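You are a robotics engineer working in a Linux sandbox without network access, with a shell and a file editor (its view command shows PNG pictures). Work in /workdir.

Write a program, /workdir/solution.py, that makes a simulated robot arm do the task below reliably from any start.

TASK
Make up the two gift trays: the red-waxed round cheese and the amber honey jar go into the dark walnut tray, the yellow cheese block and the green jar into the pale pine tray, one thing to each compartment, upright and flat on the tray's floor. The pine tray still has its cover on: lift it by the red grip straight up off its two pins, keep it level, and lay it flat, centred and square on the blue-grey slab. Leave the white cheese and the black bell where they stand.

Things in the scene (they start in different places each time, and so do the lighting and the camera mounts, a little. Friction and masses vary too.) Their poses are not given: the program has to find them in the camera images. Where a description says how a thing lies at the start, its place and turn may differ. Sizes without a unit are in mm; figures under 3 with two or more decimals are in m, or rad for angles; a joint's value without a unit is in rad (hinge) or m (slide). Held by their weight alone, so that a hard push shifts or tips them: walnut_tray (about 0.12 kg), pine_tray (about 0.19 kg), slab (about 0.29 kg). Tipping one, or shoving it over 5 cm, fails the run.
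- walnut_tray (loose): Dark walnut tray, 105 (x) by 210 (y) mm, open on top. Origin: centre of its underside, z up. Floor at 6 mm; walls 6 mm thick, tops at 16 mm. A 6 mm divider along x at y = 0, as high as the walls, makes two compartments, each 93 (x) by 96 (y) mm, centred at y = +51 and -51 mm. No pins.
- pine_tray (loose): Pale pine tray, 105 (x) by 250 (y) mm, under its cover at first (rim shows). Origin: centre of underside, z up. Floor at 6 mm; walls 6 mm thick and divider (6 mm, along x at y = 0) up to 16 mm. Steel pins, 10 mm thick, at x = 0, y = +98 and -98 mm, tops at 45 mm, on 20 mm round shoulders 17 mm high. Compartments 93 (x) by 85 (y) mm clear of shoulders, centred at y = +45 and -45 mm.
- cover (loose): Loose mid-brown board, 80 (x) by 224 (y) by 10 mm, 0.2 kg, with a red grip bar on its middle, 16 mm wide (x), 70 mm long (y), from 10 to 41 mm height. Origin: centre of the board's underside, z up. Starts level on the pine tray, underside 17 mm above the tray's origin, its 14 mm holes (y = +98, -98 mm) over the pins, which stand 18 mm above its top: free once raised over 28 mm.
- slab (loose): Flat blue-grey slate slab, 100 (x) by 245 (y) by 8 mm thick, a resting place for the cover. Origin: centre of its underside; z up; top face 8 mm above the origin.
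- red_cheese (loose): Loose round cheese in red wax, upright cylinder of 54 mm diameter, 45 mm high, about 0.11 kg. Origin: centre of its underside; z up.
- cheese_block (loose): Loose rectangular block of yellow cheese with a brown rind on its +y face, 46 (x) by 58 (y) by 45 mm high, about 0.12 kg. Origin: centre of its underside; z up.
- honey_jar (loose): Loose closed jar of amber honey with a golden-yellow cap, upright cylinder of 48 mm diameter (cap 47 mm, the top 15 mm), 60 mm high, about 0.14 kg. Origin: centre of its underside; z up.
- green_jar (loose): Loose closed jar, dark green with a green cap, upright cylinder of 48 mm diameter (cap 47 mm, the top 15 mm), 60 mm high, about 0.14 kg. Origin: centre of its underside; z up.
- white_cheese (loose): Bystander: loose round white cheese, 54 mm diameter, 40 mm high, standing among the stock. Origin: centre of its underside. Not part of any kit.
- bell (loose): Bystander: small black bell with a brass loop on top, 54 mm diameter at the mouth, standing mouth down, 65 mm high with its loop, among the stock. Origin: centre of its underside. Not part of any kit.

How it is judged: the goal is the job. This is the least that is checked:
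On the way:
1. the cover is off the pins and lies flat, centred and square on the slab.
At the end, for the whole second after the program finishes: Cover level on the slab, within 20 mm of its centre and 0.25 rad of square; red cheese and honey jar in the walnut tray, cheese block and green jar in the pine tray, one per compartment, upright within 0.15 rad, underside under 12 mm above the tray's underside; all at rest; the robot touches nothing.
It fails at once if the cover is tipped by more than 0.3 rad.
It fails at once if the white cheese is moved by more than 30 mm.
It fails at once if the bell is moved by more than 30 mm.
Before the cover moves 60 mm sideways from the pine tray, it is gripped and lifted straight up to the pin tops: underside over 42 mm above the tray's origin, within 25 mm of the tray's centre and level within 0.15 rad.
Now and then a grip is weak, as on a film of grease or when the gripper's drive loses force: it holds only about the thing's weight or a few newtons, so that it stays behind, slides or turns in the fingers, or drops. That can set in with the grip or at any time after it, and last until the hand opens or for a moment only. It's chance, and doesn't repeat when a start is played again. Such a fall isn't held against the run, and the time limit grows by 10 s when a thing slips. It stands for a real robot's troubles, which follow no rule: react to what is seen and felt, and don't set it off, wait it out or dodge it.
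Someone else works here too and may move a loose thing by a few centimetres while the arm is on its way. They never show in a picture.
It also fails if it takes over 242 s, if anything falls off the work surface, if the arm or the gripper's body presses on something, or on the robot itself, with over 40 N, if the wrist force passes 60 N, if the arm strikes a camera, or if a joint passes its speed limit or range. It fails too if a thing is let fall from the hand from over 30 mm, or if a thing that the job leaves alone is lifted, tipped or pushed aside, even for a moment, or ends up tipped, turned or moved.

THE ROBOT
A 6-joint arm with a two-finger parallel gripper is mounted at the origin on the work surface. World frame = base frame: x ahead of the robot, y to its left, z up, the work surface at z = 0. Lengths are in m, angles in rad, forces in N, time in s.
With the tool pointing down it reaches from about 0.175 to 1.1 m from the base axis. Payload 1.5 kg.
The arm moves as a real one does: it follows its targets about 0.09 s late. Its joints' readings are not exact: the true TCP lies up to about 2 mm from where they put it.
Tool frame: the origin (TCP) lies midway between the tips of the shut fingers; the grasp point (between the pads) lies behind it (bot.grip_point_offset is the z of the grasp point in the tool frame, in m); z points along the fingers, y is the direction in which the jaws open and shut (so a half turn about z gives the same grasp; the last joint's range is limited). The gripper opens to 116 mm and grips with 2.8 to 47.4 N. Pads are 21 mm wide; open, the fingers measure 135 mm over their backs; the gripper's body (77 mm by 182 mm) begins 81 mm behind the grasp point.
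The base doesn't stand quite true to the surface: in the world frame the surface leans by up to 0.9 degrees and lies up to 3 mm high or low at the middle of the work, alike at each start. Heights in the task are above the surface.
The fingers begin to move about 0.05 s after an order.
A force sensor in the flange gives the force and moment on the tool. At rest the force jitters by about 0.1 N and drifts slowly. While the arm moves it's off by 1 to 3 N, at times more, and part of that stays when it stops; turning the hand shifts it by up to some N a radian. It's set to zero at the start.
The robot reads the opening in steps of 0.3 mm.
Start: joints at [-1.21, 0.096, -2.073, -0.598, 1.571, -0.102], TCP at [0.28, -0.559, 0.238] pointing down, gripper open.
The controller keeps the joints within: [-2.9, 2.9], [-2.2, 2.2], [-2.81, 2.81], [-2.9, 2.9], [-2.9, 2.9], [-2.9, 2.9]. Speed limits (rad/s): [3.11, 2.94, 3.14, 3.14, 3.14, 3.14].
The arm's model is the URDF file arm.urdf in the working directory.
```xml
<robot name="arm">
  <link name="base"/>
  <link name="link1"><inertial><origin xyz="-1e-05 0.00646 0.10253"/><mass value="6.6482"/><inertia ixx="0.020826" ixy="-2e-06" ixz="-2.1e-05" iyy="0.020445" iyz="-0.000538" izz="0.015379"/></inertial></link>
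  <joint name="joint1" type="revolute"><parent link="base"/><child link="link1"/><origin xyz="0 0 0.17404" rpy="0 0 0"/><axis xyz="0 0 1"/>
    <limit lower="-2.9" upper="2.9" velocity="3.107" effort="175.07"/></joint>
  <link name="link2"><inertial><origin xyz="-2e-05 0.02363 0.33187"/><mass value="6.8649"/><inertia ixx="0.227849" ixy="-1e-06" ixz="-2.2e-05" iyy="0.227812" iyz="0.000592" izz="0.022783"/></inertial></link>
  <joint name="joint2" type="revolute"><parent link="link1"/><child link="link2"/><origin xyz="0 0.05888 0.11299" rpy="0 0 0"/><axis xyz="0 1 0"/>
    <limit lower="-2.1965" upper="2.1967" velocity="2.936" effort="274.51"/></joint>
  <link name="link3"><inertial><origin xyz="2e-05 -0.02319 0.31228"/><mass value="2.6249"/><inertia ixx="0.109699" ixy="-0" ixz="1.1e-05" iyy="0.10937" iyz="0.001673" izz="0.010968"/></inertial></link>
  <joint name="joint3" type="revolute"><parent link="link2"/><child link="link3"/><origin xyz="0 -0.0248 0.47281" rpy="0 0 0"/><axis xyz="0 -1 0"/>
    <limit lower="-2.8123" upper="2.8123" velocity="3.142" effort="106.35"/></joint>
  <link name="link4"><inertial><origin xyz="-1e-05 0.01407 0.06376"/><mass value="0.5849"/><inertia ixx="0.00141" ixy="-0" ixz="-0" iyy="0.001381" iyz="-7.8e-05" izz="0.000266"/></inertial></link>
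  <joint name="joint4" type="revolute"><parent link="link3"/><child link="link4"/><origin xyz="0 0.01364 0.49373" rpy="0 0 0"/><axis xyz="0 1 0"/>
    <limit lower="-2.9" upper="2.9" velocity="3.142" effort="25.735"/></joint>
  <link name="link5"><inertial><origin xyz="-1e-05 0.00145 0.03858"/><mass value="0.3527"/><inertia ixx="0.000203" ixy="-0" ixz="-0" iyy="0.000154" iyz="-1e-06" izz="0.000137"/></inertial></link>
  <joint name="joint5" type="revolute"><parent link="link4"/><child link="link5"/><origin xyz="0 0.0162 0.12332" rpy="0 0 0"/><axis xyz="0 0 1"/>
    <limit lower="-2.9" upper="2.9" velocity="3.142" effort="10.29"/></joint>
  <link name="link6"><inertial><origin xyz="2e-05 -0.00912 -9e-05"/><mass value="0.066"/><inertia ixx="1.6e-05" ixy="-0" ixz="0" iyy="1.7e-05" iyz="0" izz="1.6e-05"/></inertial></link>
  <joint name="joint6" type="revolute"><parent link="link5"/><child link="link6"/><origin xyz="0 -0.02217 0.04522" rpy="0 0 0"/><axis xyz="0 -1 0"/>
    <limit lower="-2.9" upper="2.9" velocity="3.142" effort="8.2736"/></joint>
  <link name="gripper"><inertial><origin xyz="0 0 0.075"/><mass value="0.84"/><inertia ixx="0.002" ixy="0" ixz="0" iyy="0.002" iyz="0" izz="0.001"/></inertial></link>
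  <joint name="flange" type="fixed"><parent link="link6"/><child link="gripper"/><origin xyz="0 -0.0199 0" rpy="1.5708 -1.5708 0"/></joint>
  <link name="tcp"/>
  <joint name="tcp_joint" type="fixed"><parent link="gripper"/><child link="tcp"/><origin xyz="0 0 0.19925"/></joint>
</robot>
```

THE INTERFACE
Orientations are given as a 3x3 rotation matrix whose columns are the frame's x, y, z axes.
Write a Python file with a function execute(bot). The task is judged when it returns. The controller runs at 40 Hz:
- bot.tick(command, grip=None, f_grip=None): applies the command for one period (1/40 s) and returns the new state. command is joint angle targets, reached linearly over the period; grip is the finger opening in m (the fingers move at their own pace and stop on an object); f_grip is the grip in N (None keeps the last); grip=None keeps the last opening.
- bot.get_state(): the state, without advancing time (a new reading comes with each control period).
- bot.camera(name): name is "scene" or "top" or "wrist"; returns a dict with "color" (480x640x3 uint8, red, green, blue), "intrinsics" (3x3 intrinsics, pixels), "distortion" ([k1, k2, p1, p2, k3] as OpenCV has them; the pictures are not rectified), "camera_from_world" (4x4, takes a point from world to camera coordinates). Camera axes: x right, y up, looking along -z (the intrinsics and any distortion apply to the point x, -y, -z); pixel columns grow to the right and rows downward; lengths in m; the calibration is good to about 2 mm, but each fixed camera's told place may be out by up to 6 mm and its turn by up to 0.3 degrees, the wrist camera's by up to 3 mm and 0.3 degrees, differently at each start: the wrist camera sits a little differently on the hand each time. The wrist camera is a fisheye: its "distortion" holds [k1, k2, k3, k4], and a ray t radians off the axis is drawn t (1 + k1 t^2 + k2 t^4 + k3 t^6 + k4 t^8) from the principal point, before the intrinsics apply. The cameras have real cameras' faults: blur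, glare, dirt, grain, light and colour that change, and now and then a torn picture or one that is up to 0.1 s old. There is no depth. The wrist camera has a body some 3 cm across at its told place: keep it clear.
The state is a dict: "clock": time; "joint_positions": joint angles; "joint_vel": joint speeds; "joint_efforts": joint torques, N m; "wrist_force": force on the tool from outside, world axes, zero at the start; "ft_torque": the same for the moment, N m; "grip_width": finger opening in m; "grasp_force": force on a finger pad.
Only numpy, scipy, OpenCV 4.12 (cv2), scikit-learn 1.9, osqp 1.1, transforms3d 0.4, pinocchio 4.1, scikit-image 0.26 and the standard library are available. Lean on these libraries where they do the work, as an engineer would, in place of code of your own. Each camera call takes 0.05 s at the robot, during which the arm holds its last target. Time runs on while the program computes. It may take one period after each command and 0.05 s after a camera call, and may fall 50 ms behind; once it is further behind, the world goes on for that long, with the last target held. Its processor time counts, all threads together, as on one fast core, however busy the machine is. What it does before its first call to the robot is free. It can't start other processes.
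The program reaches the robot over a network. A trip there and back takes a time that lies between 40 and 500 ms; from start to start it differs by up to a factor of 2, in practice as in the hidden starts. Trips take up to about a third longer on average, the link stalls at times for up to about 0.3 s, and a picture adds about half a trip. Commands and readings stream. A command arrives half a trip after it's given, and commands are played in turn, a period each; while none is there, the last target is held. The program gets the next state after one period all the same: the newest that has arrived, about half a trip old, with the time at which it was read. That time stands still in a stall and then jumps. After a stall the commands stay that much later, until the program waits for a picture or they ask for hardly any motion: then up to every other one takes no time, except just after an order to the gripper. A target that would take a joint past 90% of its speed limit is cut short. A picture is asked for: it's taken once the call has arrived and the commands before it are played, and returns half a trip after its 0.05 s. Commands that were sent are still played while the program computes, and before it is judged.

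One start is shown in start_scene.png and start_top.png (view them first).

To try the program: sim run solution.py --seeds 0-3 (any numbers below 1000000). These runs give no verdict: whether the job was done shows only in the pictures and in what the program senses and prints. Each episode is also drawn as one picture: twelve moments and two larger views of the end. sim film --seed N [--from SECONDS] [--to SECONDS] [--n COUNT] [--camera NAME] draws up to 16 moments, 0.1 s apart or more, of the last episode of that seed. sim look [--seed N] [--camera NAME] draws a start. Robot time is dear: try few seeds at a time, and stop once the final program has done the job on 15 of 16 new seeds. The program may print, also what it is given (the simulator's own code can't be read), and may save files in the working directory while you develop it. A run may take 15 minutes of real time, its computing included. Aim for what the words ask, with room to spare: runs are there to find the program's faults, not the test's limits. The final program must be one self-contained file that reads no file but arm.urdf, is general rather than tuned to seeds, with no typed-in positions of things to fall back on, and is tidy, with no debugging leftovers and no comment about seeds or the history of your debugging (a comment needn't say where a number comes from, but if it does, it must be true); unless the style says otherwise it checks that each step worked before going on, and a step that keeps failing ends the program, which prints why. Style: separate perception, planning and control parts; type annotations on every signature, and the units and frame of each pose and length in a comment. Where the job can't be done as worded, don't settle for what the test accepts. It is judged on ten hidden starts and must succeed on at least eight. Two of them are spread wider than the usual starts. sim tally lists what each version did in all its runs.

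View /workdir/start_scene.png

View /workdir/start_top.png

```bash
cd /workdir; ls -la; sim --help; sim run --help; sim look --help; sim film --help; nproc; python3 -V
```

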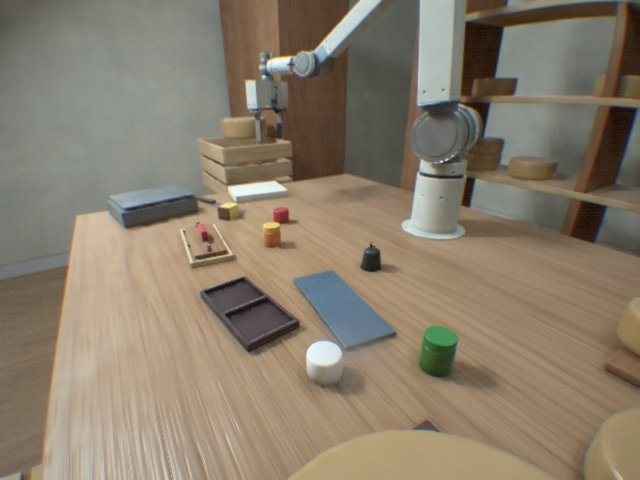

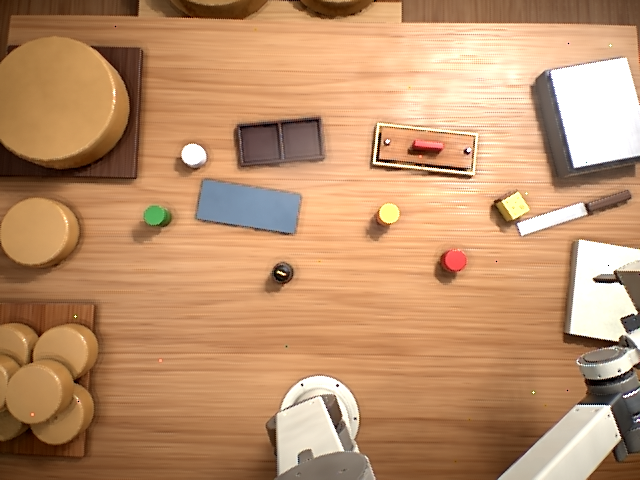

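```text
total 812
drwxr-xr-x  3 agent agent   4096 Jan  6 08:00 .
drwxr-xr-x 23 root  root    4096 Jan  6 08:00 ..
-rw-r--r--  1 agent agent   3054 Jan  1  1970 arm.urdf
drwxr-xr-x  2 agent agent   4096 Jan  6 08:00 pics
-rw-r--r--  1 agent agent 393741 Jan  1  1970 start_scene.png
-rw-r--r--  1 agent agent 416138 Jan  1  1970 start_top.png
usage: sim [-h] {run,look,film,tally} ...

positional arguments:
  {run,look,film,tally}

options:
  -h, --help            show this help message and exit
usage: sim run [-h] [--seeds SEEDS] [--film] program

positional arguments:
  program

options:
  -h, --help     show this help message and exit
  --seeds SEEDS
  --film
usage: sim look [-h] [--seed SEED] [--camera CAMERA]

options:
  -h, --help       show this help message and exit
  --seed SEED
  --camera CAMERA
usage: sim film [-h] [--seed SEED] [--from START] [--to STOP] [--n N]
                [--camera CAMERA]

options:
  -h, --help       show this help message and exit
  --seed SEED
  --from START
  --to STOP
  --n N
  --camera CAMERA
4
Python 3.13.15
```

```bash
cd /workdir; for s in 1 2 3 4 5 6; do sim look --seed $s --camera top; done; sim look --seed 1 --camera wrist; ls pics; sim tally
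```

```text
picture: /workdir/pics/look_1.png
picture: /workdir/pics/look_2.png
picture: /workdir/pics/look_3.png
picture: /workdir/pics/look_4.png
picture: /workdir/pics/look_5.png
picture: /workdir/pics/look_6.png
picture: /workdir/pics/look_7.png
look_1.png
look_2.png
look_3.png
look_4.png
look_5.png
look_6.png
look_7.png
no runs yet
```

```bash
cd /workdir; python3 -c "
import cv2,numpy as np
I=[cv2.imread(f'pics/look_{i}.png') for i in range(1,8)]
print([i.shape for i in I])
cv2.imwrite('/tmp/m.png',np.vstack([np.hstack(I[0:2]),np.hstack(I[2:4]),np.hstack(I[4:6])]))"
```

View /tmp/m.png

View /workdir/pics/look_7.png

```text
[(480, 640, 3), (480, 640, 3), (480, 640, 3), (480, 640, 3), (480, 640, 3), (480, 640, 3), (480, 640, 3)]
```

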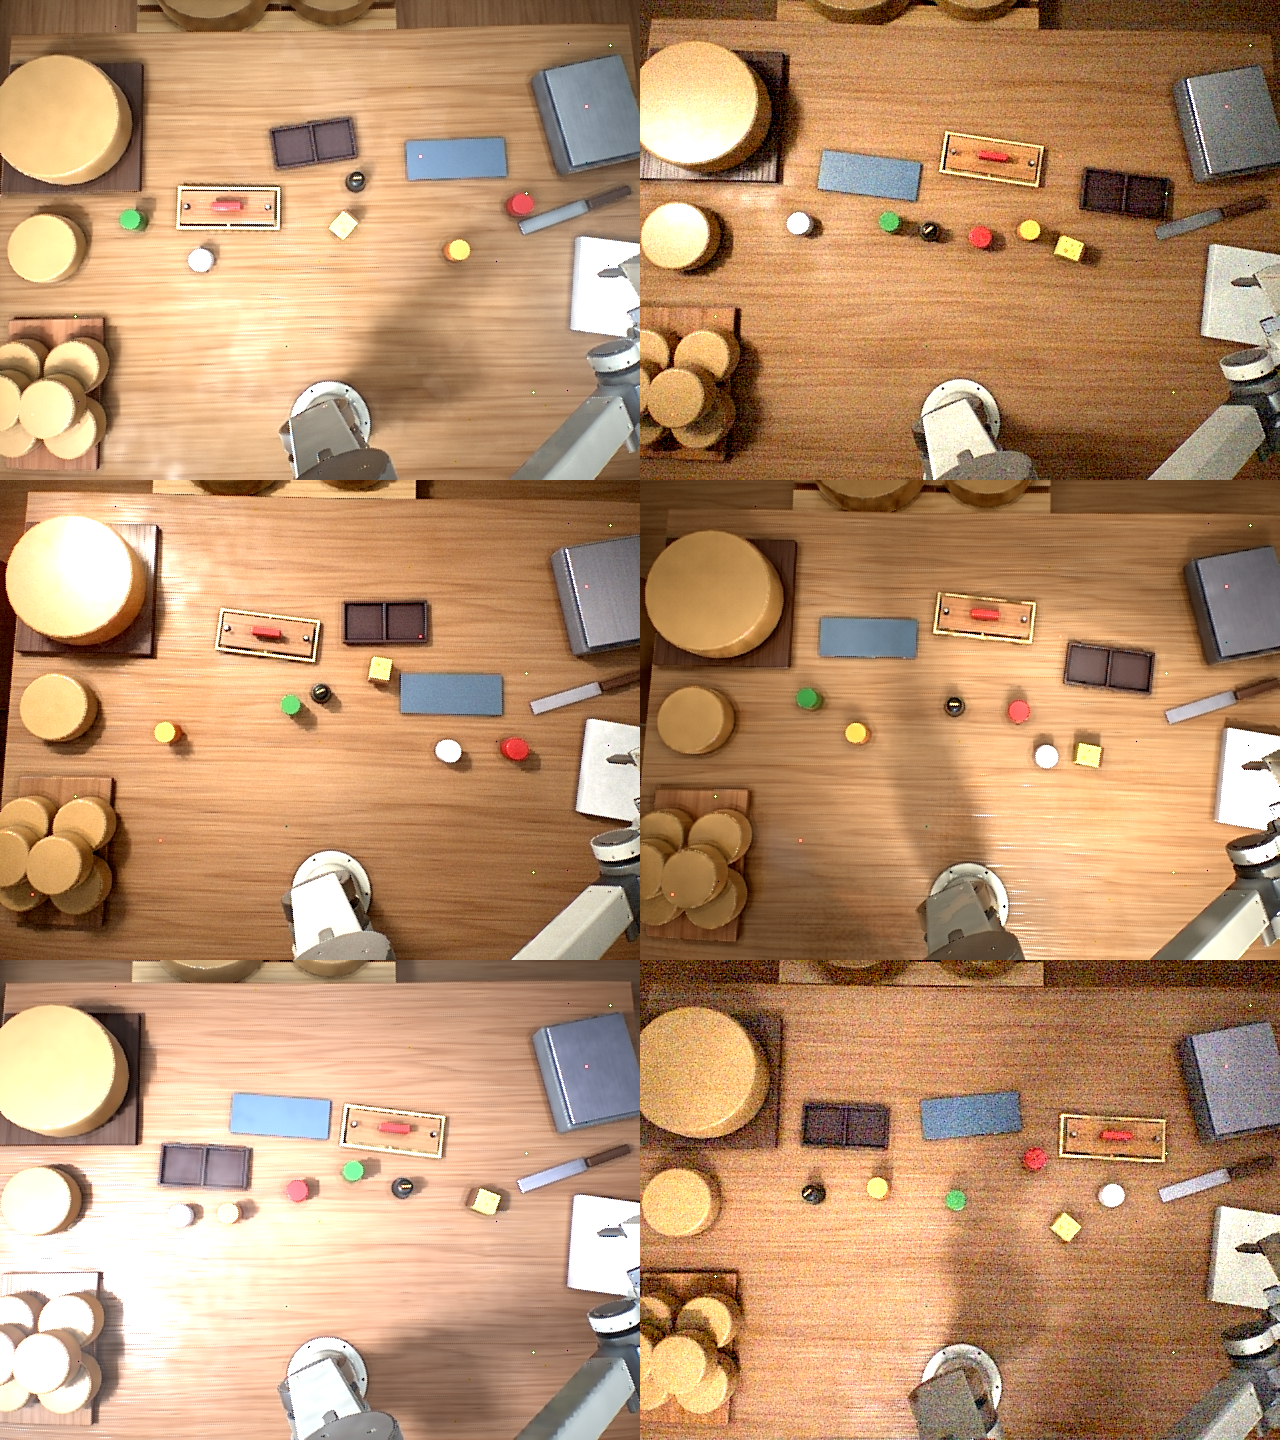

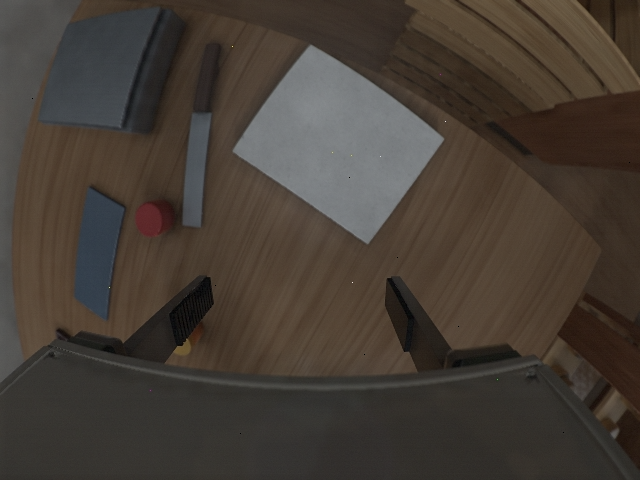

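```bash
mkdir -p /workdir/dev && cd /workdir && cat > dev/probe.py <<'E'
import numpy as np, pickle, time
def execute(bot):
    np.set_printoptions(precision=4,suppress=True)
    print([a for a in dir(bot) if not a.startswith('_')], bot.grip_point_offset)
    s=bot.get_state(); print(s)
    out={}
    for n in ('top','scene','wrist'):
        c=bot.camera(n); out[n]=c
        print(n,bot.get_state()['clock'],{k:v for k,v in c.items() if k!='color'}); print(np.linalg.inv(c['camera_from_world']))
    out['s']=s
    pickle.dump(out,open('dev/probe.pkl','wb'))
    for i in range(30):
        s=bot.tick(out['s']['joint_positions'],grip=0.0,f_grip=20); print(round(s['clock'],3),s['grip_width'],s['grasp_force'])
E
sim run dev/probe.py --seeds 0
python3 -c "
import pinocchio as pin,numpy as np,pickle
np.set_printoptions(precision=4,suppress=True)
m=pin.buildModelFromUrdf('arm.urdf');d=m.createData();o=pickle.load(open('dev/probe.pkl','rb'))
pin.framesForwardKinematics(m,d,np.array(o['s']['joint_positions']));T=d.oMf[m.getFrameId('tcp')].homogeneous;print(T)
print(np.linalg.inv(T)@np.linalg.inv(o['wrist']['camera_from_world']))"
```

```text
seed 0: ran (4.3 s)
  peaks (forces smoothed over 0.04 s; joint_speed as a share of its limit): {'wrist_N': 0.03, 'joint_speed': 0.0}
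  printed:
    ['IKError', 'camera', 'get_state', 'grip_point_offset', 'tick'] -0.0115
    {'clock': 0.0, 'joint_positions': array([-1.2095,  0.096 , -2.0738, -0.5975,  1.5708, -0.1025]), 'joint_vel': array([ 0.0008, -0.0005, -0.0016, -0.001 , -0.0013,  0.    ]), 'joint_efforts': array([  0.129 , -28.663 ,  16.352 ,  -2.3743,   0.0046,   0.0041]), 'wrist_force': array([0., 0., 0.]), 'ft_torque': array([-0.0001, -0.001 ,  0.0006]), 'grasp_force': 0.0, 'grip_width': 0.116116}
    top 0.4583 {'intrinsics': array([[492. ,   0. , 319.6],
           [  0. , 492. , 209. ],
           [  0. ,   0. ,   1. ]]), 'distortion': array([ 0.16, -0.22,  0.  ,  0.  ,  0.  ]), 'camera_from_world': array([[-0.0073, -1.    ,  0.0063,  0.0115],
           [ 0.9928, -0.0065,  0.1196, -0.4989],
           [-0.1195,  0.0071,  0.9928, -1.1543],
           [ 0.    ,  0.    ,  0.    ,  1.    ]])}
    [[-0.0073  0.9928 -0.1195  0.3574]
     [-1.     -0.0065  0.0071  0.0165]
     [ 0.0063  0.1196  0.9928  1.2056]
     [ 0.      0.      0.      1.    ]]
    scene 1.1667 {'intrinsics': array([[326.06,   0.  , 300.79],
           [  0.  , 324.72, 246.64],
           [  0.  ,   0.  ,   1.  ]]), 'distortion': array([ 0.023, -0.038,  0.   ,  0.   ,  0.   ]), 'camera_from_world': array([[-0.8945,  0.447 ,  0.0097,  0.422 ],
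           [-0.1946, -0.4086,  0.8917,  0.0731],
           [ 0.4026,  0.7958,  0.4525, -0.9963],
           [ 0.    ,  0.    ,  0.    ,  1.    ]])}
    [[-0.8945 -0.1946  0.4026  0.7928]
     [ 0.447  -0.4086  0.7958  0.634 ]
     [ 0.0097  0.8917  0.4525  0.3815]
     [ 0.      0.      0.      1.    ]]
    wrist 1.8333 {'intrinsics': array([[300.404,   0.   , 325.276],
           [  0.   , 300.516, 246.596],
           [  0.   ,   0.   ,   1.   ]]), 'distortion': array([-0.0252,  0.004 , -0.0042,  0.0007]), 'camera_from_world': array([[-0.8945, -0.4471, -0.001 , -0.0157],
           [ 0.4325, -0.8646, -0.2556, -0.5703],
           [ 0.1134, -0.229 ,  0.9668, -0.5828],
           [ 0.    ,  0.    ,  0.    ,  1.    ]])}
    [[-0.8945  0.4325  0.1134  0.2987]
     [-0.4471 -0.8646 -0.229  -0.6336]
     [-0.001  -0.2556  0.9668  0.4177]
     [ 0.      0.      0.      1.    ]]
    1.858 0.116116 0.0
    1.883 0.116116 0.0
    1.9 0.116116 0.0
    1.9 0.116116 0.0
    1.925 0.116116 0.0
    1.95 0.116116 0.0
    1.975 0.116116 0.0
    2.017 0.116116 0.0
    2.042 0.116116 0.0
    2.075 0.116116 0.0
    2.1 0.116116 0.0
    2.125 0.116116 0.0
    2.142 0.116116 0.0
    2.167 0.116116 0.0
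    2.192 0.116116 0.0
    2.233 0.116116 0.0
    2.258 0.116116 0.0
    2.267 0.116116 0.0
    2.275 0.116116 0.0
    2.3 0.116116 0.0
    2.325 0.115192 0.0
    2.375 0.110572 0.0
    2.4 0.1078 0.0
    2.417 0.105952 0.0
    2.425 0.105028 0.0
    2.45 0.101948 0.0
    2.475 0.09856000000000001 0.0
    2.517 0.093324 0.0
    2.542 0.089936 0.0
    2.567 0.086856 0.0
seed 0 drawn, picture: /workdir/pics/film_1_0.png
1 run
[[ 0.4474 -0.8944 -0.0005  0.2794]
 [-0.8943 -0.4474  0.0014 -0.5586]
 [-0.0015 -0.0002 -1.      0.2377]
 [ 0.      0.      0.      1.    ]]
[[-0.0003  0.9672  0.2541  0.0755]
 [ 1.      0.      0.0009  0.0162]
 [ 0.0008  0.2541 -0.9672 -0.1801]
 [ 0.      0.      0.      1.    ]]
```

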